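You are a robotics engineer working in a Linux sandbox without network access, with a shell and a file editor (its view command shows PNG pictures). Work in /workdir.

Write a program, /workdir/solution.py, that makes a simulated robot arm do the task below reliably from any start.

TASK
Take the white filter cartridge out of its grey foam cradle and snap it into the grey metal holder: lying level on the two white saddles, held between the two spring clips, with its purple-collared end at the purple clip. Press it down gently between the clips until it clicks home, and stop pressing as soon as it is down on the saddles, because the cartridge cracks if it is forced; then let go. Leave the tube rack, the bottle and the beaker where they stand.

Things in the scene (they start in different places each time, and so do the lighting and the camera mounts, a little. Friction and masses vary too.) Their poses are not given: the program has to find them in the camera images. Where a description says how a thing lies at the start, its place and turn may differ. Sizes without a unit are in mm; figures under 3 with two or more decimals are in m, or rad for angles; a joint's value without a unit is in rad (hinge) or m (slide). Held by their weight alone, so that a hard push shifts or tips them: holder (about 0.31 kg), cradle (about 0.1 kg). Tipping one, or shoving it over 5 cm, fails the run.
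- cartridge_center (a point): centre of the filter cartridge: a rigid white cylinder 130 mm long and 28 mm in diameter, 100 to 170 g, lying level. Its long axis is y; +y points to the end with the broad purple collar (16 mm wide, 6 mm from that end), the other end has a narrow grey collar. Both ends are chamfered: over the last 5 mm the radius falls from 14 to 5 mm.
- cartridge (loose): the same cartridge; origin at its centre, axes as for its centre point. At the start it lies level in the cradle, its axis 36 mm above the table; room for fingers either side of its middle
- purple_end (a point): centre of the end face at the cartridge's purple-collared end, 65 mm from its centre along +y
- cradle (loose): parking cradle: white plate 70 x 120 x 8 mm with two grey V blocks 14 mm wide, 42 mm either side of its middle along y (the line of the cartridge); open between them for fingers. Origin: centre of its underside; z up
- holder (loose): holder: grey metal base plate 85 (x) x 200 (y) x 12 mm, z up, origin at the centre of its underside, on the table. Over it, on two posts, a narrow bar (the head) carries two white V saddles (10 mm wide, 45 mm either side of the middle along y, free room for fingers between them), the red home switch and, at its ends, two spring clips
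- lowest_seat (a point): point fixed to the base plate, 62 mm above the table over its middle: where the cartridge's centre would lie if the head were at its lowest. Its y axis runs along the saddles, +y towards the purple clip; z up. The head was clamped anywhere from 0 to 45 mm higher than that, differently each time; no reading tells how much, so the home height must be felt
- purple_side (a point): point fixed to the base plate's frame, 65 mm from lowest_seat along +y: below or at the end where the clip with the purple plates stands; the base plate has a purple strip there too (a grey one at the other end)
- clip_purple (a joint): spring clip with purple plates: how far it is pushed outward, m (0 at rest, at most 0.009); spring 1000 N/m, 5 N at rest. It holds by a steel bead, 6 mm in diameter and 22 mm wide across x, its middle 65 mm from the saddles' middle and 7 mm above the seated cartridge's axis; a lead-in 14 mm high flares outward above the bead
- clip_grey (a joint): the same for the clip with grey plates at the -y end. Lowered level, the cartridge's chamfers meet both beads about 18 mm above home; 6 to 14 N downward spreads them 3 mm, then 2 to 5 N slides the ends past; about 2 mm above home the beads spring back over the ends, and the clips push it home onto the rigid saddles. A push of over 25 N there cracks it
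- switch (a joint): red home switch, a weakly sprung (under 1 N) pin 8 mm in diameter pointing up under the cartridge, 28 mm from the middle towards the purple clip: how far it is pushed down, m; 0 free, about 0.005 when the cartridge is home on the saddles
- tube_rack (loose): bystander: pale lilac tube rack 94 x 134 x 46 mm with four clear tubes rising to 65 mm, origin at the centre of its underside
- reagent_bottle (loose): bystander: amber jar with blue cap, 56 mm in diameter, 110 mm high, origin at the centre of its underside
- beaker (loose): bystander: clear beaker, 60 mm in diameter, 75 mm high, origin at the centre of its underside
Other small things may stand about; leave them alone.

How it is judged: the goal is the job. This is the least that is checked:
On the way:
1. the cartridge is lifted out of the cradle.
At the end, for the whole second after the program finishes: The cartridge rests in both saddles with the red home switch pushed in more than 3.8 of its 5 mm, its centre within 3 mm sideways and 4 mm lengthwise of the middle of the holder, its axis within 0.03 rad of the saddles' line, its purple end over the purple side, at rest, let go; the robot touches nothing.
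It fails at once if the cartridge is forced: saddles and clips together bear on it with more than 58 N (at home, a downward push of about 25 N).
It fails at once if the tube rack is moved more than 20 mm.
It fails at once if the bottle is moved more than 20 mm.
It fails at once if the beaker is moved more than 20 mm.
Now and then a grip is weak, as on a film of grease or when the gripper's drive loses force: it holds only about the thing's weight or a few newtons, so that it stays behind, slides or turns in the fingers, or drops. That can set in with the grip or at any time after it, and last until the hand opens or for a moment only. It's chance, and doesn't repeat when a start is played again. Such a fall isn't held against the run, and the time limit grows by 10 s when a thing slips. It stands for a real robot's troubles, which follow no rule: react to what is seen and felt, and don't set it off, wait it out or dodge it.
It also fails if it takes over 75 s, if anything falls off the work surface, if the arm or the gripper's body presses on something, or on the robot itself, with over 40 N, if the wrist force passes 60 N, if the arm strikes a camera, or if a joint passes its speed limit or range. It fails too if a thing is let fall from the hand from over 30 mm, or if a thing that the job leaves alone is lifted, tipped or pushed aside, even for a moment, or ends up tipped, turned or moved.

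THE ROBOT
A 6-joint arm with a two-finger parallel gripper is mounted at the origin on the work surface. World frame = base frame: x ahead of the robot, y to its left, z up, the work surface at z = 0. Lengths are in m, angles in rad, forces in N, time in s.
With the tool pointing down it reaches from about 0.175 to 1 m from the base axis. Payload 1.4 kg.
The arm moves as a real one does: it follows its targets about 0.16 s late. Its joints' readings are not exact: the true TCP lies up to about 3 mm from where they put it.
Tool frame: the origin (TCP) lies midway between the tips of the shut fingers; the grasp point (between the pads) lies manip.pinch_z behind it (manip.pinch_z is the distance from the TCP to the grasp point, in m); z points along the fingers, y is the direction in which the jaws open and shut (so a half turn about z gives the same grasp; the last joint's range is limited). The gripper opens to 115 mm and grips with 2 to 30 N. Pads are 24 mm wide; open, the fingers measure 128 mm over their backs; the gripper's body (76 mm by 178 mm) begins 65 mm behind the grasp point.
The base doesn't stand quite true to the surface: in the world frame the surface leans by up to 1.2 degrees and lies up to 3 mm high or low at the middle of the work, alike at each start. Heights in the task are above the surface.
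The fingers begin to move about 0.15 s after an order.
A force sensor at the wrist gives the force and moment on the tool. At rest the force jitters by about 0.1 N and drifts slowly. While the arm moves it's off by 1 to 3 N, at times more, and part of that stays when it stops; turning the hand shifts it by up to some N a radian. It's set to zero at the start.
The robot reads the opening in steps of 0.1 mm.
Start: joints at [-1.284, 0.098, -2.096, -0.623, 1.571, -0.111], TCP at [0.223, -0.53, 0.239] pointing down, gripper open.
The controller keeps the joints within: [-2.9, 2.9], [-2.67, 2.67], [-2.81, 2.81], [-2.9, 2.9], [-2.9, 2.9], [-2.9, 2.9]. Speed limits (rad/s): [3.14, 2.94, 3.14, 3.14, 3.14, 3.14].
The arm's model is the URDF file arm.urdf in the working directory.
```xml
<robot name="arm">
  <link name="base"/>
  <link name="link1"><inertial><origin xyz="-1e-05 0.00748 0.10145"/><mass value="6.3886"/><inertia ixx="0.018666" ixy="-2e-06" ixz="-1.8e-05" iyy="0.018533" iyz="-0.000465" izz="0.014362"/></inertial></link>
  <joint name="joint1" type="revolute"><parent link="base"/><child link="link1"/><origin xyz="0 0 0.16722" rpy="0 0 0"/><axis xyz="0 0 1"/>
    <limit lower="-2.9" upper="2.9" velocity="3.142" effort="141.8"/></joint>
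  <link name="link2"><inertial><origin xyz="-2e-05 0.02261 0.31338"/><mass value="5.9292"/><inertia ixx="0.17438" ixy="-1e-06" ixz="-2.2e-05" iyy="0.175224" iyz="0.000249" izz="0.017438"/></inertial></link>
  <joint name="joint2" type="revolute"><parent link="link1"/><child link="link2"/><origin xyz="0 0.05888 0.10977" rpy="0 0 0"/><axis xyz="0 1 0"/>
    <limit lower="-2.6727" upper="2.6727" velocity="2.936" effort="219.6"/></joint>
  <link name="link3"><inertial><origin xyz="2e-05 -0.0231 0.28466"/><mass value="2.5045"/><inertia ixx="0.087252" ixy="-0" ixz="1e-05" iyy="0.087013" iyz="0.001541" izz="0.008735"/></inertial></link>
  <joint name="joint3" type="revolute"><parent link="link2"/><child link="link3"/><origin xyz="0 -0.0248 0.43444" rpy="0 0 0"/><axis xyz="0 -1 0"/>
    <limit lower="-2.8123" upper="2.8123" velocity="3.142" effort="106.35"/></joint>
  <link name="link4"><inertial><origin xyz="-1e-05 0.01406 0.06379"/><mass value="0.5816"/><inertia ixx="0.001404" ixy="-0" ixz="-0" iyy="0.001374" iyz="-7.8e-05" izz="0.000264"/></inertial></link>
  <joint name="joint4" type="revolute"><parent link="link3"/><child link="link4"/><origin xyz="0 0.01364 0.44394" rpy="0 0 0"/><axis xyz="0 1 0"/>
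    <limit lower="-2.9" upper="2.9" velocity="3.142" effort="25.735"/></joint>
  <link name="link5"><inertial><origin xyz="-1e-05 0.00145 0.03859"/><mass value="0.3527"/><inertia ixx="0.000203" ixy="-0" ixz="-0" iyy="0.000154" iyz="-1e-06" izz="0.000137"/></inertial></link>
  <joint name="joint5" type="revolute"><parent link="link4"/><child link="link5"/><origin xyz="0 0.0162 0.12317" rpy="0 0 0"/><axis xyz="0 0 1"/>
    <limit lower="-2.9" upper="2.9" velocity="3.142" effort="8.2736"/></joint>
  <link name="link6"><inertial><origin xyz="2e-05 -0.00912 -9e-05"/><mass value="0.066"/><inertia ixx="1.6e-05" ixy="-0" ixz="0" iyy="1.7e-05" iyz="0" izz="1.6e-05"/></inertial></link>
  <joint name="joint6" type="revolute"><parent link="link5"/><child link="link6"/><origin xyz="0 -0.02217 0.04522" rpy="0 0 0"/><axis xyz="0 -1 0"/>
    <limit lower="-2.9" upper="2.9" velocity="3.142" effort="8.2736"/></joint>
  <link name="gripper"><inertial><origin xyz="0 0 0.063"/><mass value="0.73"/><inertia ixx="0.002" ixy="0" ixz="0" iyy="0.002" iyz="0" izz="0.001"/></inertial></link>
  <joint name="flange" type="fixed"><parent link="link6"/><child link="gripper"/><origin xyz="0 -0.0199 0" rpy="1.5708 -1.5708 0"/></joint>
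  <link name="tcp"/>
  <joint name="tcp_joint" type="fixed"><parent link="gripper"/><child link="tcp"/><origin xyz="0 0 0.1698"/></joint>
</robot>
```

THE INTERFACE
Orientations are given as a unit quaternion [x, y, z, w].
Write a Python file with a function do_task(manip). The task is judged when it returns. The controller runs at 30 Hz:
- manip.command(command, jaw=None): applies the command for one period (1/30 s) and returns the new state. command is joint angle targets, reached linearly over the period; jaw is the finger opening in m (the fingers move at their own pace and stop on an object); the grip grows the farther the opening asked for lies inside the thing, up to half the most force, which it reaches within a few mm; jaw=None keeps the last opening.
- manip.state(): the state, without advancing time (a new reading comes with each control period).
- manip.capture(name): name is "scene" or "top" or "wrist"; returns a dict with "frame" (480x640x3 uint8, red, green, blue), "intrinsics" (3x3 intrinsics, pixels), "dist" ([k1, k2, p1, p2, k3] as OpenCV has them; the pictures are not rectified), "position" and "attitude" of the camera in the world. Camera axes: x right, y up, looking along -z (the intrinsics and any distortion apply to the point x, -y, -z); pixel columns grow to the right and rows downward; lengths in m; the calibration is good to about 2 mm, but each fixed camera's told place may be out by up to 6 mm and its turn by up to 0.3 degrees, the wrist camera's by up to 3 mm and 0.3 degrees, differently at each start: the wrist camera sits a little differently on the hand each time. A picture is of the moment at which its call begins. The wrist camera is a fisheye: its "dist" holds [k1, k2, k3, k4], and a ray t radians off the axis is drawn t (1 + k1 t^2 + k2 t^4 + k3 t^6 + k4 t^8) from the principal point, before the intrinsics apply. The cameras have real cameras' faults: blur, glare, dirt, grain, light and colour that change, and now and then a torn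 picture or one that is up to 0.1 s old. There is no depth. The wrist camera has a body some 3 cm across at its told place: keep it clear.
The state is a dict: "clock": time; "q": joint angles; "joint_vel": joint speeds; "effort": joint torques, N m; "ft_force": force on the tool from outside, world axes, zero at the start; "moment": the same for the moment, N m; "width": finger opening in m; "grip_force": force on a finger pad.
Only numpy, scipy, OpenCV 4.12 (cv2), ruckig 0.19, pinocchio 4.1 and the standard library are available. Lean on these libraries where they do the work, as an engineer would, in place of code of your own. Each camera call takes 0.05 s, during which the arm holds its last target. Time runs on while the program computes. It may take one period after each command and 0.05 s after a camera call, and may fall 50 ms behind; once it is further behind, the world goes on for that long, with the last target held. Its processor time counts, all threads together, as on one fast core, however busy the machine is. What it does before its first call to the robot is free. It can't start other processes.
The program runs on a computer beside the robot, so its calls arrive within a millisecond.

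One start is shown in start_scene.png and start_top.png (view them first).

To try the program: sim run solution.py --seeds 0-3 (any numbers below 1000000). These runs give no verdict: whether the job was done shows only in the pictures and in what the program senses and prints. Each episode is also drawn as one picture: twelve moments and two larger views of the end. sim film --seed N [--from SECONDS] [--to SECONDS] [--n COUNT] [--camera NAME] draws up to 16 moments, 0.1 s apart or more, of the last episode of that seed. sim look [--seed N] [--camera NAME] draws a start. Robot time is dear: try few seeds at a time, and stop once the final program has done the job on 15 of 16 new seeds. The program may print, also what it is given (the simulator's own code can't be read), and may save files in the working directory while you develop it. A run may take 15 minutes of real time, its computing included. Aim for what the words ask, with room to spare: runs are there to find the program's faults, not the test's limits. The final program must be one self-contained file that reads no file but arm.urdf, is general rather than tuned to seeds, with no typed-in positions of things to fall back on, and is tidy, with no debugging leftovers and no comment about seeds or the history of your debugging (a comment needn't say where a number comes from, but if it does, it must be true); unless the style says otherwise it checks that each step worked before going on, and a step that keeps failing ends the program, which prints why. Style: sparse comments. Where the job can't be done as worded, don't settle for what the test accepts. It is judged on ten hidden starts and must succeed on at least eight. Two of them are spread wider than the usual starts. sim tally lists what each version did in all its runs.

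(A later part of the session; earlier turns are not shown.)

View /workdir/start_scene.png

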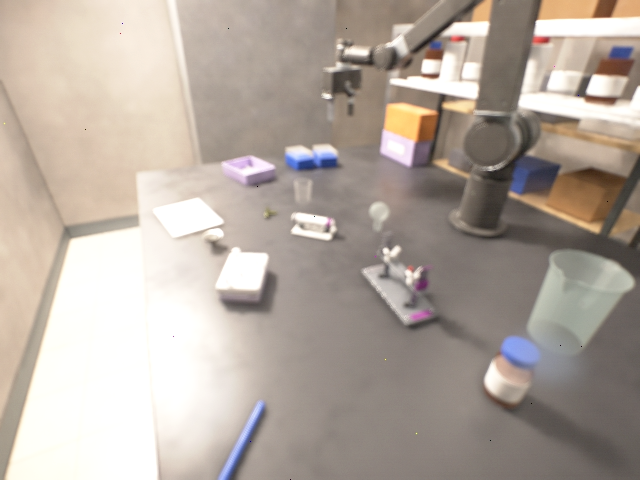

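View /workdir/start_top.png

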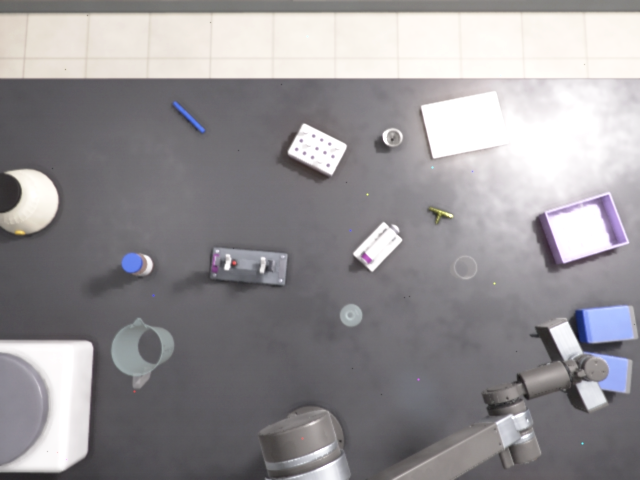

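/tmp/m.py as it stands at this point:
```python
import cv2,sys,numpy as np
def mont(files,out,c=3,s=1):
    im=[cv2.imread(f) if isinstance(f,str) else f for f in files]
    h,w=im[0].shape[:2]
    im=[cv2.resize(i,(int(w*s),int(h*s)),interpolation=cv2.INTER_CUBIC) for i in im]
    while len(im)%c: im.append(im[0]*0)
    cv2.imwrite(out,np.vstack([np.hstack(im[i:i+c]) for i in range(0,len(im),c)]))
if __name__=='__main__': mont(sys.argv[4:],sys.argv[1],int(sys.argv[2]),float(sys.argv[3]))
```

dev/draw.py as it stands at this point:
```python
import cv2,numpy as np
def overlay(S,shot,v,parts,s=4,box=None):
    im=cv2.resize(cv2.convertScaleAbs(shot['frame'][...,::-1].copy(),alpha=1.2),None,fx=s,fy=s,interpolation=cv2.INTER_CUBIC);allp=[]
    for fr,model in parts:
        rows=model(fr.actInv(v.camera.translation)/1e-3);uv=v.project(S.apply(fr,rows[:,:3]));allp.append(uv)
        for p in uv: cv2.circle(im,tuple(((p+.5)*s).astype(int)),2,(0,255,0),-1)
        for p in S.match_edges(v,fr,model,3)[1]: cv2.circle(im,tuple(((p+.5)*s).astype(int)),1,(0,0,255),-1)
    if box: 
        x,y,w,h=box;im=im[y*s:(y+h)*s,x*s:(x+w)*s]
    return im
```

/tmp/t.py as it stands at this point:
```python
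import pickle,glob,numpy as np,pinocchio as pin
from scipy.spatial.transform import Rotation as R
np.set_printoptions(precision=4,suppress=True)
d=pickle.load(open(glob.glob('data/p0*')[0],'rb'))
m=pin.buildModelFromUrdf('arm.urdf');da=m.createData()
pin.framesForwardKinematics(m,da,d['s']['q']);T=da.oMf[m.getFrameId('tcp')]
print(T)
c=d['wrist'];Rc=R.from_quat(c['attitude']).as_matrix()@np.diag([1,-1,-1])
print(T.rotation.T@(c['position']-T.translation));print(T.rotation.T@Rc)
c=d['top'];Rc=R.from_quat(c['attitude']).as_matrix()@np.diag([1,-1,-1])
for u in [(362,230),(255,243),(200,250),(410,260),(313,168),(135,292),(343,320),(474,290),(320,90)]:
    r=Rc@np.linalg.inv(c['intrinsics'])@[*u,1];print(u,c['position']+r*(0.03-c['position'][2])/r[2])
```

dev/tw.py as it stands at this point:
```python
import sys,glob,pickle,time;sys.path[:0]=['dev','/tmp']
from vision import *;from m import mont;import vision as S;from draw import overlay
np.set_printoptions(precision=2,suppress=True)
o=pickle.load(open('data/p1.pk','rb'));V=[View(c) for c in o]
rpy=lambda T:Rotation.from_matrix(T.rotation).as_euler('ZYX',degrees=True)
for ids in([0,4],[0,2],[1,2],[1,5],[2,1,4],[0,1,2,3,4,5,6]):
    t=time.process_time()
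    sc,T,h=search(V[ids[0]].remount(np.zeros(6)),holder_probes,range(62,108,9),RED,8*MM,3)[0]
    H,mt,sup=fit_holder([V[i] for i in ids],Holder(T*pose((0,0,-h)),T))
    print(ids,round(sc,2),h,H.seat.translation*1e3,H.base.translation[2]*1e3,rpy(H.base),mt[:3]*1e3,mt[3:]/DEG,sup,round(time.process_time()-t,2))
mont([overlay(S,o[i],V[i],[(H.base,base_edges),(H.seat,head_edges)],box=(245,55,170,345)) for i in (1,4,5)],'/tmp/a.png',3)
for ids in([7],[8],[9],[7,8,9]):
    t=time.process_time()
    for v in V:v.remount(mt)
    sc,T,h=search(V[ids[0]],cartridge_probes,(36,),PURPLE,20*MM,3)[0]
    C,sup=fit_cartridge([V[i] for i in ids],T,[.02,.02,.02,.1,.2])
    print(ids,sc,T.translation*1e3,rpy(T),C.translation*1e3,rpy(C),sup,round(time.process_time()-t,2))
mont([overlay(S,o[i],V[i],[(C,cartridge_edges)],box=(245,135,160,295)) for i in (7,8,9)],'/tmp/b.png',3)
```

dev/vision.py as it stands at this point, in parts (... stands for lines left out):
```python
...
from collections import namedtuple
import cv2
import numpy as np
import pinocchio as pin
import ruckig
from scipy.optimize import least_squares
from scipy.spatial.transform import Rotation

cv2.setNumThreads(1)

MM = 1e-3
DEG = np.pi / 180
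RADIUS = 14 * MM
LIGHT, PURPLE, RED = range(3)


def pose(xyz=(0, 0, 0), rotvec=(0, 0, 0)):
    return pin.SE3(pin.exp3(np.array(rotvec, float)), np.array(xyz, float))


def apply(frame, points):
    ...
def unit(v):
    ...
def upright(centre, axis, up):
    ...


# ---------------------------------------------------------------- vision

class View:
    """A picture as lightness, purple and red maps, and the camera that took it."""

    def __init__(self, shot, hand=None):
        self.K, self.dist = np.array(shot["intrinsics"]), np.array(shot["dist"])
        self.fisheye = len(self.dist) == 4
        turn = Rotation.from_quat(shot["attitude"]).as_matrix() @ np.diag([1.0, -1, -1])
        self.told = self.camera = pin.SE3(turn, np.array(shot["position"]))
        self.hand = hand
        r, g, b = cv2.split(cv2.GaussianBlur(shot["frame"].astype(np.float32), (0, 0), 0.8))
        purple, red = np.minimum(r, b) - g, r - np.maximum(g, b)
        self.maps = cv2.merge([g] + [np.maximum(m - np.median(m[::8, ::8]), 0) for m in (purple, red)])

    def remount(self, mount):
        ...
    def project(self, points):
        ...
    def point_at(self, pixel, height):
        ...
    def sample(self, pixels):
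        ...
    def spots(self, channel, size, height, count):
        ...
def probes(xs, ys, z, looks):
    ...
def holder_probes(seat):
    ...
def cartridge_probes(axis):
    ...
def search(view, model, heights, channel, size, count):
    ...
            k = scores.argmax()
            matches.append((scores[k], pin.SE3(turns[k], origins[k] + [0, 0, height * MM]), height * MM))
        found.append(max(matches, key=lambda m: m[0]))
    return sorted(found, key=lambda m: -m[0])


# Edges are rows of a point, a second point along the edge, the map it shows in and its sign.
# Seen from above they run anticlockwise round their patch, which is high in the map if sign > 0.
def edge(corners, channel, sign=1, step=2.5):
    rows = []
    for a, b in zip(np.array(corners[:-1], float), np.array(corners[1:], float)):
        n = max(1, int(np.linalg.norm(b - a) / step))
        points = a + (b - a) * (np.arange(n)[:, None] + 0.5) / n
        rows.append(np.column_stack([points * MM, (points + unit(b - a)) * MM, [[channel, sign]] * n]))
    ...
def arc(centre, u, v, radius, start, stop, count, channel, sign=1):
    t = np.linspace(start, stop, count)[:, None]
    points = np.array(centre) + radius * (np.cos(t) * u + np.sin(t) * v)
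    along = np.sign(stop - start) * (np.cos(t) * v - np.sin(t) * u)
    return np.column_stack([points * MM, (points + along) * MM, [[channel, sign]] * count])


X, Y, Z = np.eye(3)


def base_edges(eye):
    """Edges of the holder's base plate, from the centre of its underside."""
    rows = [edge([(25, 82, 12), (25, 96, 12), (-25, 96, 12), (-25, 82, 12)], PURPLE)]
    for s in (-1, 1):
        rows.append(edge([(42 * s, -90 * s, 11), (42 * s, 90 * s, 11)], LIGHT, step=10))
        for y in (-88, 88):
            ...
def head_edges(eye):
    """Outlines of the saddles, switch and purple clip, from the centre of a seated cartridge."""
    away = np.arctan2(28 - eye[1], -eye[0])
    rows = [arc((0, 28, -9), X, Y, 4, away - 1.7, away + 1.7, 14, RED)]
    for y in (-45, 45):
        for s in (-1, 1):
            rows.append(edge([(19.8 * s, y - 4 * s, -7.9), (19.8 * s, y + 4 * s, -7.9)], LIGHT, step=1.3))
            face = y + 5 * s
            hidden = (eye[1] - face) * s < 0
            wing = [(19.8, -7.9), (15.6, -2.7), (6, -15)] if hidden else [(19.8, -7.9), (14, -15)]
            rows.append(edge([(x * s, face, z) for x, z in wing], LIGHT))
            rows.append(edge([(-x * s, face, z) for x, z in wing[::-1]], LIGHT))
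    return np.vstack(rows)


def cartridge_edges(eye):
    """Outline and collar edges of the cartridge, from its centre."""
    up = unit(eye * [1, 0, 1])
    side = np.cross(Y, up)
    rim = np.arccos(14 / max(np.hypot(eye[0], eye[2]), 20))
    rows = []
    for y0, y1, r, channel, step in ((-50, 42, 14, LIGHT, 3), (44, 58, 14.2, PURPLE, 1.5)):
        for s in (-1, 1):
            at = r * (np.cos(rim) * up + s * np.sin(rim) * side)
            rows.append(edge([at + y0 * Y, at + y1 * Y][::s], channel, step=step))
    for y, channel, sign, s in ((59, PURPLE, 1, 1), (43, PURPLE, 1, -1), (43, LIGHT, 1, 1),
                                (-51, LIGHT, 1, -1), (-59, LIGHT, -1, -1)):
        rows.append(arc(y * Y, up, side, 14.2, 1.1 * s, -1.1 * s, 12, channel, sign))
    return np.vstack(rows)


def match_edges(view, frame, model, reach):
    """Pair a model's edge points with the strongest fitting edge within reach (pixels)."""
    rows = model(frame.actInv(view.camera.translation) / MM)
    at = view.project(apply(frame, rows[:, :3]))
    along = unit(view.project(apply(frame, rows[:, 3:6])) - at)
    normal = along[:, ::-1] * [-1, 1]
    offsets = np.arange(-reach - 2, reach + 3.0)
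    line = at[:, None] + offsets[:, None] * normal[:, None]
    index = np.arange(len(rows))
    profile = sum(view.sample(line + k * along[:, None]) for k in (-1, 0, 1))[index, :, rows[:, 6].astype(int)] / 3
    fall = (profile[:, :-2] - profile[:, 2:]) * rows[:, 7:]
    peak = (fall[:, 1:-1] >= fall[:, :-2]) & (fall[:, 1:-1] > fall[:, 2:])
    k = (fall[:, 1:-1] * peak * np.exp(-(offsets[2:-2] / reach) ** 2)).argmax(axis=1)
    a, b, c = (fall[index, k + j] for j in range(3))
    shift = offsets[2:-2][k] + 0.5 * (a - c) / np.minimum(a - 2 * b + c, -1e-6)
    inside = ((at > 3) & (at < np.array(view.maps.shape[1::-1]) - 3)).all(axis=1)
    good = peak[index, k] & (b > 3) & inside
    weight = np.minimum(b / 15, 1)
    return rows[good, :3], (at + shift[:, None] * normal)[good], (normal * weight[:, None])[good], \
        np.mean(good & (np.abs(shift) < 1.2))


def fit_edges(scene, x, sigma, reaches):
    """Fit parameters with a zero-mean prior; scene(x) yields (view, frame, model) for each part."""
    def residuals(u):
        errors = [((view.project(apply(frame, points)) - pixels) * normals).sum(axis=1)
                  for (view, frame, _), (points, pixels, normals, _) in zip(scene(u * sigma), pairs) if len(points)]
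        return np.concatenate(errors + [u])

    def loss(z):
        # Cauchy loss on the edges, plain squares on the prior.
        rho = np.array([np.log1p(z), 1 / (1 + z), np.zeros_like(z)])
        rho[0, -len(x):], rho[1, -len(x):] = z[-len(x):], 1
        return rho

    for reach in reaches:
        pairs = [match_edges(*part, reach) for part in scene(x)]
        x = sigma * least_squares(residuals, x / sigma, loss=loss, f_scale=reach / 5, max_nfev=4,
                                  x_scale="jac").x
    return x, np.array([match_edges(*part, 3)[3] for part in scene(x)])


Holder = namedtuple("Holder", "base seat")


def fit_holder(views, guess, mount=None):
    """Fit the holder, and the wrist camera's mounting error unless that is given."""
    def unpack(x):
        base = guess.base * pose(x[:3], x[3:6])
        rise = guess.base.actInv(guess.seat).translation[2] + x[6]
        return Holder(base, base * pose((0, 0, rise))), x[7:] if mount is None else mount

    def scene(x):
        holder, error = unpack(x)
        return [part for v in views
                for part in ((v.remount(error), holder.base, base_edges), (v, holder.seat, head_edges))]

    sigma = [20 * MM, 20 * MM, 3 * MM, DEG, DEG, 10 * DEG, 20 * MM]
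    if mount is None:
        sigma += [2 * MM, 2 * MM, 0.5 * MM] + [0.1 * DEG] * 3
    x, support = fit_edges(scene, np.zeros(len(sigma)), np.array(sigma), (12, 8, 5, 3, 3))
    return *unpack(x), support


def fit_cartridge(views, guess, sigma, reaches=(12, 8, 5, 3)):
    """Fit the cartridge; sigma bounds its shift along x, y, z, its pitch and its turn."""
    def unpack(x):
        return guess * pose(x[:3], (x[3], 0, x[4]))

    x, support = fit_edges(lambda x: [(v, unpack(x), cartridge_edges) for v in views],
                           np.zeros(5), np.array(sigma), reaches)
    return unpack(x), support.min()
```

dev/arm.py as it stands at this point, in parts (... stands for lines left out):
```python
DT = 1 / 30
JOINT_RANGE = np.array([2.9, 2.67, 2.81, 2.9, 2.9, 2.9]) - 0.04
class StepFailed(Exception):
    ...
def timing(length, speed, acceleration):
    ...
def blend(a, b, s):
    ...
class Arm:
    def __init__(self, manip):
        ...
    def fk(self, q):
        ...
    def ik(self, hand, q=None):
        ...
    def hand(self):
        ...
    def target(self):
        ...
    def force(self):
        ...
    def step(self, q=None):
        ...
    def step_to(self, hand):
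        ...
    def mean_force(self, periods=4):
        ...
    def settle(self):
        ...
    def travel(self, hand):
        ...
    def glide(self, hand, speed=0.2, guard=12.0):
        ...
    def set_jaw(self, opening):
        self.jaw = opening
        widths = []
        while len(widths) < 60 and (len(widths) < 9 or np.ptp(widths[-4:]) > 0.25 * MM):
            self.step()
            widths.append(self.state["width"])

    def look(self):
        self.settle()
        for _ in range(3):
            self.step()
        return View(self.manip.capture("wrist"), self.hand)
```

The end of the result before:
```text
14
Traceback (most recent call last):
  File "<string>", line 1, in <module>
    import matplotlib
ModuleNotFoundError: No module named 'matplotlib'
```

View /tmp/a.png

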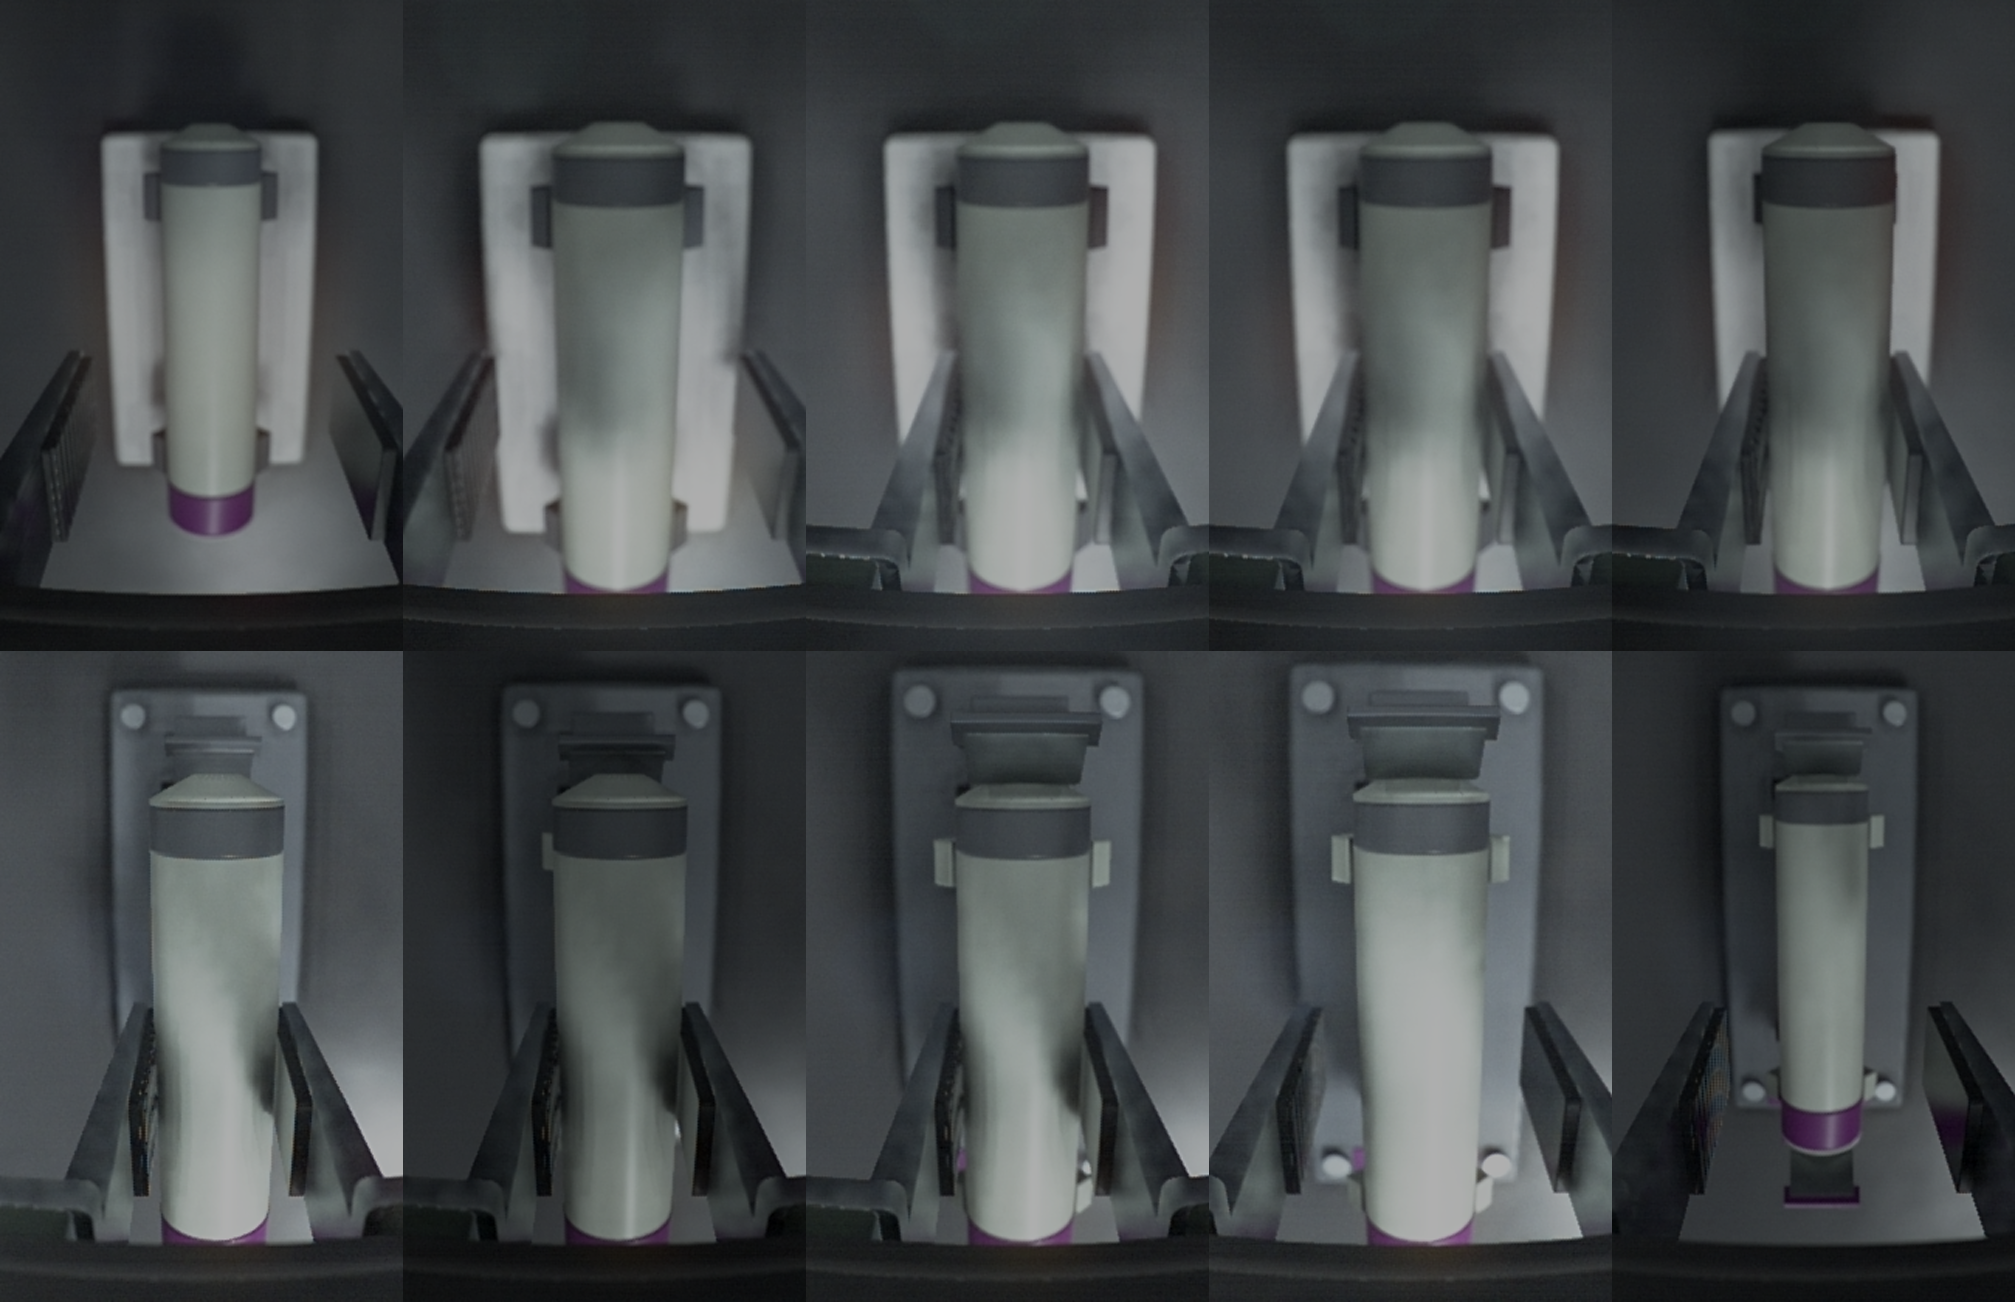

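```bash
cd /workdir; cat > dev/cal.py <<'E'
import sys,glob,pickle,time;sys.path[:0]=['dev','/tmp']
from vision import *;from m import mont;import vision as S;from draw import overlay
np.set_printoptions(precision=2,suppress=True,linewidth=150)
rpy=lambda T:Rotation.from_matrix(T.rotation).as_euler('ZYX',degrees=True)
mt=np.r_[np.array([2.95,-.8,-.08])*1e-3,np.array([0.01,.06,0])*DEG]
o=pickle.load(open('data/p1.pk','rb'));l,s=pickle.load(open(glob.glob('data/x1*')[0],'rb'))
def groups(eye,G):
    up = unit(eye * [1, 0, 1]);side = np.cross(Y, up);rim = np.arccos(14 / max(np.hypot(eye[0], eye[2]), 20));out={}
    for n,y0,y1,r,ch,sg,step in(('psil',44,58,G[0],PURPLE,1,1.5),('bsil',-49,-36,14,LIGHT,1,1.5),('bsil2',36,42,14,LIGHT,1,1.5)):
        for k in(-1,1):
            at = r * (np.cos(rim) * up + k * np.sin(rim) * side);out[n+str(k)]=edge([at + y0 * Y, at + y1 * Y][::k], ch,sg, step=step)
    for n,y,ch,sg,k in (('p59',G[1],PURPLE,1,1),('l59',G[1],LIGHT,-1,1),('p43',G[2],PURPLE,1,-1),('l43',G[2],LIGHT,1,1),('g50',G[3],LIGHT,1,-1),('g59',G[4],LIGHT,-1,-1)):
        out[n]=arc(y*Y,up,side,G[0],1.1*k,-1.1*k,12,ch,sg)
    return out
def rep(v,T,G):
    r={}
    for n,rows in groups(T.actInv(v.camera.translation)/MM,G).items():
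        p,px,nn,_=match_edges(v,T,lambda e:rows,4)
        if len(p)>3:r[n]=round(float(np.median(((px-v.project(apply(T,p)))*unit(nn)).sum(1))),2)
    return r
V=[View(c).remount(mt) for c in [o[7],o[8],o[9],s[3],s[4],s[5]]]
T0=pin.SE3(Rotation.from_euler('ZYX',[52.9,0,.3],degrees=True).as_matrix(),np.array([.5325,.1325,.035]))
G0=np.array([14.2,59,43,-51,-59.])
def scene(x):
    T=T0*pose(x[:3],(x[3],0,x[4]));G=G0+x[5:]
    return [(v,T,lambda e:np.vstack(list(groups(e,G).values()))) for v in V]
for G in ([14.2,59,43,-51,-59.],[14.2,59,43,-50,-59.],[14.3,59,43,-49,-59.],[14.3,59,43,-49,-58.]):
    G0=np.array(G);x,sup=fit_edges(scene,np.zeros(10),np.array([.02,.02,.02,.05,.1]+[1e-6]*5),(8,5,3,3));T=scene(x)[0][1]
    print(G,T.translation*1e3,rpy(T),sup)
    for v in V:print('  ',rep(v,T,G0))
E
python3 dev/cal.py
```

```text
[14.2, 59, 43, -51, -59.0] [532.98 132.4   35.38] [52.95 -0.    1.09] [0.94 0.96 0.94 0.76 0.72 0.35]
   {'psil-1': -0.71, 'psil1': -0.86, 'bsil-1': -0.28, 'bsil1': -1.01, 'bsil2-1': -0.43, 'bsil21': -0.72, 'p59': -0.43, 'l59': -0.51, 'p43': -1.06, 'l43': 0.47, 'g50': -0.74, 'g59': -0.39}
   {'psil-1': -0.75, 'psil1': -1.02, 'bsil-1': -0.34, 'bsil1': -0.65, 'bsil2-1': -0.43, 'bsil21': -0.72, 'p59': -0.74, 'l59': -0.58, 'p43': -0.9, 'l43': 0.21, 'g50': -0.2, 'g59': 0.21}
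   {'psil-1': -0.91, 'psil1': -0.93, 'bsil-1': -0.26, 'bsil1': -0.75, 'bsil2-1': -0.38, 'bsil21': -0.66, 'p59': -1.03, 'l59': -0.82, 'p43': -0.66, 'l43': -0.13, 'g50': 0.4, 'g59': 0.9}
   {'psil-1': -0.51, 'psil1': -1.13, 'bsil-1': -0.09, 'bsil1': -0.66, 'bsil2-1': -0.1, 'bsil21': -0.73, 'p59': -0.25, 'l59': -0.45, 'p43': -1.57, 'l43': 1.1, 'g50': -2.51, 'g59': -0.77}
   {'psil-1': -0.9, 'psil1': -1.03, 'bsil-1': -0.21, 'bsil1': -0.37, 'bsil2-1': -0.57, 'bsil21': -0.75, 'p59': -0.38, 'l59': -0.48, 'p43': -1.69, 'l43': 0.85, 'g50': -4.22, 'g59': -0.1}
   {'psil-1': -0.64, 'psil1': -1.05, 'bsil-1': -0.05, 'bsil1': 0.8, 'bsil2-1': -0.58, 'bsil21': -1.15, 'l59': -1.73, 'p43': -1.52, 'l43': 1.45, 'g59': 1.54}
[14.2, 59, 43, -50, -59.0] [533.01 132.42  36.14] [53.   -0.    0.31] [0.95 0.92 0.82 0.89 0.83 0.42]
   {'psil-1': -0.73, 'psil1': -0.86, 'bsil-1': -0.25, 'bsil1': -1.13, 'bsil2-1': -0.44, 'bsil21': -0.73, 'p59': -0.65, 'l59': -0.71, 'p43': -0.88, 'l43': 0.27, 'g50': -0.17, 'g59': -1.11}
   {'psil-1': -0.72, 'psil1': -1.02, 'bsil-1': -0.33, 'bsil1': -0.92, 'bsil2-1': -0.44, 'bsil21': -0.76, 'p59': -1.04, 'l59': -0.87, 'p43': -0.64, 'l43': 0.01, 'g50': 0.05, 'g59': -0.87}
   {'psil-1': -0.94, 'psil1': -0.9, 'bsil-1': -0.3, 'bsil1': -1.05, 'bsil2-1': -0.41, 'bsil21': -0.72, 'p59': -1.4, 'l59': -1.18, 'p43': -0.39, 'l43': -0.34, 'g50': 0.3, 'g59': -0.65}
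   {'psil-1': -0.53, 'psil1': -1.12, 'bsil-1': -0.14, 'bsil1': -0.81, 'bsil2-1': -0.11, 'bsil21': -0.75, 'p59': -0.45, 'l59': -0.65, 'p43': -1.28, 'l43': 0.8, 'g50': -0.75, 'g59': -0.55}
   {'psil-1': -0.9, 'psil1': -1.05, 'bsil-1': -0.25, 'bsil1': -0.85, 'bsil2-1': -0.6, 'bsil21': -0.82, 'p59': -0.58, 'l59': -0.67, 'p43': -1.26, 'l43': 0.46, 'g50': -1.09, 'g59': 0.55}
   {'psil-1': -0.68, 'psil1': -1.14, 'bsil-1': -0.21, 'bsil1': 0.16, 'bsil2-1': -0.65, 'bsil21': -1.23, 'l59': -1.93, 'p43': -0.91, 'l43': 0.88, 'g50': -1.31, 'g59': 2.33}
[14.3, 59, 43, -49, -59.0] [533.21 132.25  35.62] [52.97 -0.    0.7 ] [0.85 0.78 0.79 0.78 0.78 0.46]
   {'psil-1': -0.86, 'psil1': -0.97, 'bsil-1': -0.26, 'bsil1': -1.07, 'bsil2-1': -0.42, 'bsil21': -0.71, 'p59': -0.19, 'l59': -0.26, 'p43': -1.31, 'l43': 0.78, 'g50': 0.86, 'g59': -1.1}
   {'psil-1': -0.88, 'psil1': -1.13, 'bsil-1': -0.32, 'bsil1': -0.75, 'bsil2-1': -0.43, 'bsil21': -0.75, 'p59': -0.39, 'l59': -0.2, 'p43': -1.24, 'l43': 0.62, 'g50': 1.45, 'g59': -0.59}
   {'psil-1': -1.05, 'psil1': -1.12, 'bsil-1': -0.27, 'bsil1': -0.9, 'bsil2-1': -0.36, 'bsil21': -0.65, 'p59': -0.61, 'l59': -0.36, 'p43': -1.1, 'l43': 0.36, 'g50': 1.98, 'g59': -0.22}
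   {'psil-1': -0.65, 'psil1': -1.28, 'bsil-1': -0.1, 'bsil1': -0.72, 'bsil2-1': -0.09, 'bsil21': -0.74, 'p59': -0.01, 'l59': -0.21, 'p43': -1.76, 'l43': 1.29, 'g50': 0.28, 'g59': -1.08}
   {'psil-1': -1.08, 'psil1': -1.28, 'bsil-1': -0.22, 'bsil1': -0.58, 'bsil2-1': -0.55, 'bsil21': -0.76, 'p59': -0.12, 'l59': -0.18, 'p43': -1.87, 'l43': 1.03, 'g50': 0.29, 'g59': -0.45}
   {'psil-1': -0.81, 'psil1': -1.14, 'bsil-1': -0.15, 'bsil1': 0.61, 'bsil2-1': -0.57, 'bsil21': -1.17, 'l59': -2.15, 'p43': -1.71, 'l43': 1.62, 'g50': 0.47, 'g59': 1.0}
[14.3, 59, 43, -49, -58.0] [533.38 132.15  36.21] [52.99 -0.    0.25] [0.85 0.81 0.76 0.8  0.68 0.38]
   {'psil-1': -0.85, 'psil1': -0.99, 'bsil-1': -0.26, 'bsil1': -1.13, 'bsil2-1': -0.43, 'bsil21': -0.76, 'p59': -0.05, 'l59': -0.11, 'p43': -1.46, 'l43': 0.92, 'g50': 0.26, 'g59': -0.54}
   {'psil-1': -0.89, 'psil1': -1.26, 'bsil-1': -0.32, 'bsil1': -0.93, 'bsil2-1': -0.44, 'bsil21': -0.8, 'p59': -0.18, 'l59': 0.0, 'p43': -1.49, 'l43': 0.87, 'g50': 0.59, 'g59': -0.28}
   {'psil-1': -0.98, 'psil1': -1.16, 'bsil-1': -0.3, 'bsil1': -1.06, 'bsil2-1': -0.37, 'bsil21': -0.74, 'p59': -0.3, 'l59': -0.08, 'p43': -1.46, 'l43': 0.75, 'g50': 0.79, 'g59': -0.17}
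   {'psil-1': -0.66, 'psil1': -1.29, 'bsil-1': -0.15, 'bsil1': -0.81, 'bsil2-1': -0.1, 'bsil21': -0.77, 'p59': 0.04, 'l59': -0.15, 'p43': -1.81, 'l43': 1.31, 'g50': 0.12, 'g59': 0.27}
   {'psil-1': -1.08, 'psil1': -1.31, 'bsil-1': -0.27, 'bsil1': -0.87, 'bsil2-1': -0.55, 'bsil21': -0.84, 'p59': -0.09, 'l59': -0.14, 'p43': -1.74, 'l43': 0.94, 'g50': 0.31, 'g59': 1.95}
   {'psil-1': -0.81, 'psil1': -1.18, 'bsil-1': -0.28, 'bsil1': 0.12, 'bsil2-1': -0.61, 'bsil21': -1.25, 'l59': -2.21, 'p43': -1.51, 'l43': 1.42, 'g50': 0.63, 'g59': 3.8}
```

```bash
cd /workdir; python3 - <<'E'
v=open('dev/vision.py').read();a=open('dev/arm.py').read()
old=v[v.index("    rows = []\n    for y0, y1, r, channel, step"):v.index("def match_edges")]
v=v.replace(old,'''    rows = []
    for y0, y1, channel, sign, step in ((-58, -20, LIGHT, 0, 2), (-20, 42, LIGHT, 0, 5), (44, 58, PURPLE, 1, 2)):
        for s in (-1, 1):
            at = 13.85 * (np.cos(rim) * up + s * np.sin(rim) * side)
            rows.append(edge([at + y0 * Y, at + y1 * Y][::s], channel, sign, step))
    for y, channel, sign, s in ((58.8, PURPLE, 1, 1), (43.6, PURPLE, 1, -1), (43.3, LIGHT, 1, 1),
                                (-49.3, LIGHT, 1, -1), (-58.7, LIGHT, -1, -1)):
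        rows.append(arc(y * Y, up, side, 14.1, 1.1 * s, -1.1 * s, 12, channel, sign))
    return np.vstack(rows)


''')
v=v.replace("    fall = (profile[:, :-2] - profile[:, 2:]) * rows[:, 7:]\n","    fall = profile[:, :-2] - profile[:, 2:]\n    fall = np.where(rows[:, 7:] == 0, np.abs(fall), fall * rows[:, 7:])\n")
v=v.replace("# Seen from above they run anticlockwise round their patch, which is high in the map if sign > 0.","# Seen from above they run anticlockwise round a patch that is high (1), low (-1) or either (0).")
v=v.replace("Outlines of the saddles, switch and purple clip","Outlines of the saddles and the switch")
v=v.replace("def __init__(self, shot, hand=None):","def __init__(self, shot):").replace("        self.hand = hand\n","").replace("RADIUS = 14 * MM\n","")
v=v.replace("X, Y, Z = np.eye(3)\n\n\n","").replace("LIGHT, PURPLE, RED = range(3)\n","X, Y, Z = np.eye(3)\nLIGHT, PURPLE, RED = range(3)\n")
v=v[:v.index("def fit_holder")]+'''def fit_holder(views, guess, mount=None):
    """Fit the holder and the wrist camera's mounting error; with that given, only a shove."""
    def unpack(x):
        base = guess.base * pose(x[:3], x[3:6])
        rise = guess.base.actInv(guess.seat).translation[2] + x[6]
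        return Holder(base, base * pose((0, 0, rise))), x[7:] if mount is None else mount

    def scene(x):
        holder, error = unpack(x)
        return [part for v in views
                for part in ((v.remount(error), holder.base, base_edges), (v, holder.seat, head_edges))]

    if mount is None:
        sigma = [20 * MM, 20 * MM, 3 * MM, DEG, DEG, 10 * DEG, 20 * MM, 2 * MM, 2 * MM, 0.5 * MM] + [0.1 * DEG] * 3
    else:
        sigma = [20 * MM, 20 * MM, FIXED, FIXED, FIXED, 10 * DEG, FIXED]
    x, support = fit_edges(scene, np.array(sigma), (12, 8, 5, 3, 3))
    return *unpack(x), support.reshape(-1, 2).min(axis=0)


def fit_cartridge(views, guesses, pitch=10 * DEG):
    """Best fit from several guesses, with the share of the outline that was found."""
    def fit(guess):
        def unpack(x):
            return guess * pose(x[:3], (x[3], 0, x[4]))

        x, support = fit_edges(lambda x: [(v, unpack(x), cartridge_edges) for v in views],
                               np.array([15 * MM] * 3 + [pitch, 10 * DEG]), (14, 8, 5, 3))
        return unpack(x), support.min()

    return max(map(fit, guesses), key=lambda result: result[1])


def levelled(views, cartridge, up):
    """Refit a nearly level cartridge as level, since its pitch is the least well seen."""
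    axis = cartridge.rotation[:, 1]
    if abs(axis @ up) > 4 * DEG:
        return upright(cartridge.translation, axis, up)
    level = upright(cartridge.translation, unit(axis - (axis @ up) * up), up)
    return fit_cartridge(views, [level], FIXED)[0]
'''
v=v.replace("def fit_edges(scene, x, sigma, reaches):","def fit_edges(scene, sigma, reaches):").replace("    for reach in reaches:\n","    x = np.zeros(len(sigma))\n    for reach in reaches:\n")
v=v.replace("DEG = np.pi / 180\n","DEG = np.pi / 180\nFIXED = 1e-6\n")
a=a[:a.index("\n    def look(self)")]
t='''

# ---------------------------------------------------------------- task

CLEAR_HEIGHT = 0.2
BEAD_CONTACT = 18 * MM
GRIP_JAW, LOOSE_JAW, OPEN_JAW = 18 * MM, 36 * MM, 52 * MM
HOME_FORCE, MOST_FORCE = 9.0, 18.0
MIN_SUPPORT = 0.45
LAST_TRY_TIME = 65.0


def box(xs, ys, top):
    grid = np.meshgrid(np.arange(-xs, xs + 1, xs / 4), np.arange(ys[0], ys[1] + 1, 5), [top])
    return np.stack(grid, axis=-1).reshape(-1, 3) * MM


def end_heights(frame, cartridge):
    return apply(frame.actInv(cartridge), np.array([-Y, Y]) * 65 * MM)[:, 2]


def is_stalled(history):
    """True if the force has lately risen while the hand all but stood still."""
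    height, force = np.array(history[-40:]).T
    lower = np.nonzero(force < force[-1] - 3.5)[0]
    return len(lower) > 0 and height[lower[-1]] - height[-1] < 0.2 * MM


class Job:
    def __init__(self, manip):
        self.manip = manip
        self.arm = Arm(manip)
        self.mount = None
        self.holder = None
        self.hint = None
        self.side = -1

    def log(self, text):
        print(f"{self.arm.state['clock']:5.1f} s  {text}")

    @property
    def up(self):
        return self.holder.base.rotation[:, 2]

    def grip(self, side=None):
        """The hand's pose on a cartridge, its camera over the purple (1) or grey (-1) end."""
        side = side or self.side
        return pin.SE3(np.column_stack([side * Y, side * X, -Z]), -self.manip.pinch_z * Z)

    def look(self):
        self.arm.settle()
        self.arm.mean_force(3)
        view = View(self.manip.capture("wrist"))
        return view if self.mount is None else view.remount(self.mount)

    def hover(self, frame, turn=0.0, aside=0.0):
        """Move high over a thing, with the hand along it or turned from that."""
        axis = frame.rotation[:, 1]
        above = upright([*frame.translation[:2], CLEAR_HEIGHT], unit(axis * [1, 1, 0]), Z)
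        for side in (-1, 1):
            hand = above * pose((aside, 0, 0), turn * Z) * self.grip(side)
            if self.arm.ik(hand) is not None:
                return self.arm.travel(hand)
        raise StepFailed("it lies out of reach")

    def rise(self, height):
        hand = self.arm.target
        way = -hand.rotation[:, 2]
        hand.translation = hand.translation + way * max(0, height - hand.translation[2]) / way[2]
        if not self.arm.glide(hand):
            raise StepFailed("the hand caught on something as it rose")

    def from_top(self):
        if np.abs(self.arm.q - self.arm.rest).max() > 0.01:
            self.arm.travel(self.arm.fk(self.arm.rest))
            self.arm.settle()
        return View(self.manip.capture("top"))

    def holder_views(self, frame):
        views = []
        for turn in (np.pi / 2, 0):
            self.hover(frame, turn)
            views.append(self.look())
        return views

    def find_holder(self):
        """Two views a quarter turn apart give the holder and the camera's mounting error."""
        top = self.from_top()
        self.hint = self.cartridge_candidates(top, (36,))[:1]
        for score, rough, _ in search(top, holder_probes, (70, 100), RED, 8 * MM, 16)[:2]:
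            if score < 0.5:
                break
            views = self.holder_views(rough)
            for view in views[::-1]:
                for _, seat, rise in search(view, holder_probes, range(62, 108, 9), RED, 8 * MM, 4)[:1]:
                    holder, mount, support = fit_holder(views, Holder(seat * pose(-rise * Z), seat))
                    if support[0] > 0.35 and support[1] > 0.6:
                        self.holder, self.mount = holder, mount
                        rise = holder.base.actInv(holder.seat).translation[2]
                        return self.log(f"holder found, seat {rise / MM:.0f} mm up, outline {support.round(2)}")
        raise StepFailed("the holder was not found")

    def check_holder(self):
        views = self.holder_views(self.holder.base)
        guesses = [self.holder]
        for _, seat, _ in search(views[1], holder_probes, [self.holder.seat.translation[2] / MM], RED, 8 * MM, 4)[:1]:
            seat = upright(seat.translation, unit(np.cross(self.up, seat.rotation[:, 0])), self.up)
            guesses.append(Holder(seat * self.holder.seat.actInv(self.holder.base), seat))
        holder, _, support = max((fit_holder(views, g, self.mount) for g in guesses), key=lambda f: f[2].sum())
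        if support[0] < 0.35:
            raise StepFailed("the holder was not found again")
        self.holder = holder

    @staticmethod
    def cartridge_candidates(view, heights):
        found = search(view, cartridge_probes, heights, PURPLE, 20 * MM, 20 if not view.fisheye else 5)
        return [frame for score, frame, _ in found[:3] if score > 0.6]

    def find_cartridge(self):
        """Returns the cartridge's pose, with the open hand just short of it."""
        heights = (14, 36, self.holder.seat.translation[2] / MM + 10)
        hints, self.hint = self.hint or self.cartridge_candidates(self.from_top(), heights), None
        self.arm.jaw = OPEN_JAW
        for hint in hints:
            self.hover(hint, aside=50 * MM)
            far = self.look()
            guesses = [frame * pose(rotvec=turn * DEG * Z)
                       for frame in self.cartridge_candidates(far, heights)[:2] for turn in (0, -4, 4)]
            if not guesses:
                continue
            cartridge, support = fit_cartridge([far], guesses, 3 * DEG)
            if support < MIN_SUPPORT:
                continue
            self.hover(cartridge)
            views = [far, self.look()]
            cartridge, support = fit_cartridge(views, [cartridge])
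            if support < MIN_SUPPORT:
                raise StepFailed("the cartridge is not lying still")
            cartridge = self.plan_grasp(levelled(views, cartridge, self.up))
            self.arm.travel(cartridge * pose((CLEAR_HEIGHT - cartridge.translation[2]) * Z) * self.grip())
            if not self.arm.glide(cartridge * pose(45 * MM * Z) * self.grip(), guard=8):
                raise StepFailed("something is in the way above the cartridge")
            views.append(self.look())
            refined, support = fit_cartridge(views, [cartridge], FIXED)
            if support < MIN_SUPPORT:
                raise StepFailed("the cartridge is not lying still")
            self.log(f"cartridge found, outline {support:.2f}")
            return refined
        raise StepFailed("the cartridge was not found")

    def plan_grasp(self, cartridge):
        """Choose the camera's end, and roll the grasp about the axis if the holder is in the way."""
        solid = np.vstack([apply(self.holder.base, box(42, (-100, 100), 14)),
                           apply(self.holder.seat, np.vstack([box(13, (-80, 80), -33), box(20, (-50, -40), -3),
                                                              box(20, (40, 50), -3), box(13, (-80, -65), 24),
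                                                              box(13, (65, 80), 24)]))])
        # Half width, half length and distance behind the fingertips of the fingers and the body.
        parts = np.array([[12, OPEN_JAW / MM / 2 + 7, 0], [38, 89, 75]]) * MM
        options = []
        for side in (-1, 1):
            if self.arm.ik(self.holder.seat * self.grip(side)) is None:
                continue
            for roll in np.array([0, -12, 12, -24, 24, -36, 36]) * DEG:
                frame = cartridge * pose(rotvec=roll * Y)
                hand = frame * self.grip(side)
                q = self.arm.ik(hand)
                if q is None or abs(q[5]) > JOINT_RANGE[5] - 0.1:
                    continue
                p = apply(hand.inverse(), solid)
                p = np.column_stack([np.abs(p[:, :2]), p[:, 2]])[:, None]
                room = (p + parts * [-1, -1, 1]).max(axis=2).min()
                options.append((min(room, 10 * MM) - 5 * MM * abs(roll) - 0.1 * MM * side, side, frame))
        if not options:
            raise StepFailed("the cartridge lies out of reach")
        _, self.side, frame = max(options, key=lambda option: option[0])
        return frame

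    def holding(self):
        return abs(self.arm.state["width"] - 28 * MM) < 2.5 * MM

    def grasp(self, cartridge):
        # On the table the fingertips stay a little higher than in the cradle.
        low = self.holder.base.actInv(cartridge).translation[2] < 24 * MM
        if not self.arm.glide(cartridge * pose(3 * MM * low * Z) * self.grip(), speed=0.04 if low else 0.07, guard=6):
            raise StepFailed("the fingers met something on the way down")
        self.arm.settle()
        self.arm.set_jaw(GRIP_JAW)
        if not self.holding():
            raise StepFailed("the fingers missed the cartridge")

    def in_hand(self):
        """The held cartridge's pose relative to a perfect grasp."""
        for _ in range(2):
            view = self.look()
            if not self.holding():
                raise StepFailed("the cartridge slipped out of the fingers")
            ideal = self.arm.hand * self.grip().inverse()
            seen, support = fit_cartridge([view], [ideal])
            if support < 0.6:
                seen, support = fit_cartridge([view], [seen] + [
                    ideal * pose(z * MM * Z, pitch * DEG * X) for z in (-7, 7) for pitch in (-12, 0, 12)])
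            if support > MIN_SUPPORT:
                held = ideal.actInv(levelled([view], seen, ideal.rotation[:, 2]))
                # The pads fix its sideways place and its turn.
                return pose(held.translation * [0, 1, 1], np.arcsin(held.rotation[2, 1]) * X)
        return None

    def put_back(self, origin, held, why):
        """Lower the cartridge to where it came from, so that it can be gripped afresh."""
        hand = origin * (held or pose()).inverse() * self.grip()
        above = pose((self.arm.target.translation[2] - hand.translation[2]) * Z) * hand
        self.arm.travel(above)
        self.arm.glide(pose(20 * MM * Z) * hand, speed=0.1, guard=5) and self.arm.glide(hand, speed=0.03, guard=4)
        self.arm.set_jaw(OPEN_JAW)
        raise StepFailed(why)

    def carry(self, origin):
        """Lift the cartridge and bring it over the clips; returns its pose in the hand."""
        self.hint = [origin]
        if not self.arm.glide(origin * pose(22 * MM * Z) * self.grip(), speed=0.08, guard=8):
            self.put_back(origin, None, "the cartridge is caught")
        held = self.in_hand()
        if held is None or self.arm.state["grip_force"] < 8 or np.abs(end_heights(pose(), held)).max() > 6.5 * MM:
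            self.put_back(origin, held, "the grip is weak")
        self.hint = None
        above = self.holder.seat * pose(max(60 * MM, 0.14 - self.holder.seat.translation[2]) * Z) * self.grip()
        self.rise(above.translation[2])
        self.arm.travel(above)
        held = self.in_hand()
        if held is None or abs(held.translation[1]) > 18 * MM or abs(held.rotation[2, 1]) > 25 * DEG:
            self.hint = [origin]
            self.put_back(origin, held, "the cartridge moved in the fingers")
        self.log(f"over the holder, in hand {(held.translation / MM).round(1)} mm")
        if not self.arm.glide(self.holder.seat * pose(26 * MM * Z) * held.inverse() * self.grip(), 0.07, guard=5):
            self.log("touched the holder early")
        return held

    def press(self, held):
        """Feel the cartridge down through the clips; True if it met the saddles."""
        arm, seat = self.arm, self.holder.seat
        offset = held.inverse() * self.grip()
        arm.settle()
        zero = arm.mean_force()
        start = seat.actInv(arm.target * offset.inverse())
        goal = start.translation.copy()
        history, home = [], False
        while self.holding():
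            force = (arm.force - zero) @ seat.rotation
            gap = seat.actInv(arm.hand * offset.inverse()).translation[2]
            history.append((gap, force[2]))
            home = gap < 4 * MM and (force[2] > MOST_FORCE - 3 or force[2] > HOME_FORCE and is_stalled(history))
            if home or force[2] > MOST_FORCE or goal[2] < -7 * MM:
                break
            goal[2] -= DT * (2.5 * MM if gap < 5 * MM or force[2] > 11 else 6 * MM)
            give = force[:2] - np.clip(force[:2], -1.5, 1.5)
            goal[:2] = np.clip(goal[:2] + 0.6 * MM * DT * give, -6 * MM, 6 * MM)
            arm.step_to(seat * pin.SE3(start.rotation, goal) * offset)
        if not history:
            return False
        self.log(f"press ended {gap / MM:+.1f} mm from the seat as seen, at {force[2]:.1f} N, "
                 f"peak {max(f for _, f in history):.1f} N, {'home' if home else 'not home'}")
        arm.step_to(seat * pin.SE3(start.rotation, np.append(goal[:2], max(goal[2], gap) + 0.7 * MM)) * offset)
        return home

    def in_clips(self, cartridge):
        there = self.holder.seat.actInv(cartridge)
        x, y, z = there.translation
        return abs(x) < 7 * MM and abs(y) < 8 * MM and -5 * MM < z < 26 * MM and there.rotation[1, 1] > 0.97

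    def let_go(self):
        """Open a little, so that a cartridge resting on the beads stays fenced in, and look at it."""
        seat = self.holder.seat
        self.arm.set_jaw(LOOSE_JAW)
        self.arm.glide(seat * pose(BEAD_CONTACT * Z) * self.grip(), speed=0.05)
        guesses = [seat * pose(z * MM * Z, pitch * DEG * X) for z, pitch in ((0, 0), (17, 0), (7, 8), (7, -8))]
        for _ in range(2):
            view = self.look()
            cartridge, support = fit_cartridge([view], guesses)
            if support > MIN_SUPPORT and self.in_clips(cartridge):
                ends = end_heights(seat, cartridge)
                self.log(f"let go, ends {(ends / MM).round(1)} mm above the seat, outline {support:.2f}")
                return levelled([view], cartridge, self.up), ends.max() < 5 * MM
        raise StepFailed("the cartridge is not between the clips")

    def regrip(self, cartridge):
        """Grip a cartridge that lies in the clips, with the hand square to the holder."""
        seat = self.holder.seat
        there = seat.actInv(cartridge).translation
        self.grasp(seat * pose(there * [0, 1, 1]))
        return pose()

    def attempt(self):
        cartridge = self.find_cartridge()
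        if self.in_clips(cartridge):
            held = self.regrip(cartridge)
        else:
            self.grasp(cartridge)
            held = self.carry(cartridge)
        for tries_left in (2, 1, 0):
            home = self.press(held)
            cartridge, seated = self.let_go()
            if home and seated:
                return
            if tries_left:
                held = self.regrip(cartridge)
        raise StepFailed("the cartridge would not click home")

    def withdraw(self):
        self.arm.set_jaw(OPEN_JAW)
        self.rise(CLEAR_HEIGHT)

    def run(self):
        for tries in range(5):
            try:
                if self.holder is None:
                    self.find_holder()
                elif not self.hint:
                    self.check_holder()
                self.attempt()
                break
            except StepFailed as why:
                self.log(why)
                self.withdraw()
                if tries == 4 or self.arm.state["clock"] > LAST_TRY_TIME:
                    raise
        self.withdraw()
        self.arm.settle()
        self.log("done: the cartridge is home and let go")


def do_task(manip):
    try:
        Job(manip).run()
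    except StepFailed as why:
        print(f"gave up: {why}")
'''
open('solution.py','w').write(v+a+t)
E
cat > dev/mk.sh <<'E'
#!/bin/bash
# usage: mk.sh [fault file]
cd /workdir; { cat solution.py dev/rec.py; echo; [ -n "$1" ] && cat $1; cat <<'P'

_do=do_task
def do_task(m):
    m=globals().get('Fault',Rec)(m)
    try: _do(m)
    finally: m.save('r')
P
} > dev/t.py
E
chmod +x dev/mk.sh; dev/mk.sh; time sim run dev/t.py --seeds 11,18,22,32
```

```text
seed 11: ran (26.38 s, 0.27 s of it while the program computed)
  peaks (forces smoothed over 0.04 s; joint_speed as a share of its limit): {'wrist_N': 9.41, 'joint_speed': 0.57}
  printed:
      4.3 s  holder found, seat 88 mm up, outline [0.67 0.91]
      9.2 s  cartridge found, outline 0.77
     14.8 s  over the holder, in hand [ 0.  -0.7  0.4] mm
     21.9 s  press ended -1.3 mm from the seat as seen, at 9.2 N, peak 9.3 N, home
     23.3 s  let go, ends [ 2.7 -1.4] mm above the seat, outline 0.90
     25.1 s  done: the cartridge is home and let go
    saved data/r_921740470.pk
seed 18: ran (26.21 s, 0.29 s of it while the program computed)
  peaks (forces smoothed over 0.04 s; joint_speed as a share of its limit): {'wrist_N': 8.42, 'joint_speed': 0.57}
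  printed:
      3.7 s  holder found, seat 67 mm up, outline [0.84 0.94]
      8.7 s  cartridge found, outline 0.71
     14.1 s  over the holder, in hand [ 0.  -0.4 -2.1] mm
     21.7 s  press ended -0.3 mm from the seat as seen, at 9.0 N, peak 9.4 N, home
     23.0 s  let go, ends [ 3.8 -0.7] mm above the seat, outline 0.88
     24.9 s  done: the cartridge is home and let go
    saved data/r_921740774.pk
seed 22: ran (25.56 s, 0.44 s of it while the program computed)
  peaks (forces smoothed over 0.04 s; joint_speed as a share of its limit): {'wrist_N': 8.63, 'joint_speed': 0.57}
  printed:
      4.0 s  holder found, seat 79 mm up, outline [0.74 0.91]
      8.6 s  cartridge found, outline 0.88
     13.6 s  over the holder, in hand [ 0.  -0.1  0.2] mm
     21.0 s  press ended -0.8 mm from the seat as seen, at 9.2 N, peak 9.5 N, home
     22.4 s  let go, ends [ 3.1 -0.8] mm above the seat, outline 0.89
     24.3 s  done: the cartridge is home and let go
    saved data/r_921740396.pk
seed 32: ran (25.12 s, 0.28 s of it while the program computed)
  peaks (forces smoothed over 0.04 s; joint_speed as a share of its limit): {'wrist_N': 8.58, 'joint_speed': 0.57}
  printed:
      3.9 s  holder found, seat 104 mm up, outline [0.68 0.9 ]
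      8.6 s  cartridge found, outline 0.76
     14.0 s  over the holder, in hand [-0.  -0.7  0.8] mm
     20.7 s  press ended +0.0 mm from the seat as seen, at 9.2 N, peak 9.2 N, home
     22.1 s  let go, ends [2.1 0. ] mm above the seat, outline 0.82
     23.8 s  done: the cartridge is home and let go
    saved data/r_921740176.pk
seed 11 drawn, picture: /workdir/pics/film_7_11.png
seed 18 drawn, picture: /workdir/pics/film_7_18.png
seed 22 drawn, picture: /workdir/pics/film_7_22.png
seed 32 drawn, picture: /workdir/pics/film_7_32.png
4 run

real	1m18.814s
user	0m0.039s
sys	0m0.031s
```

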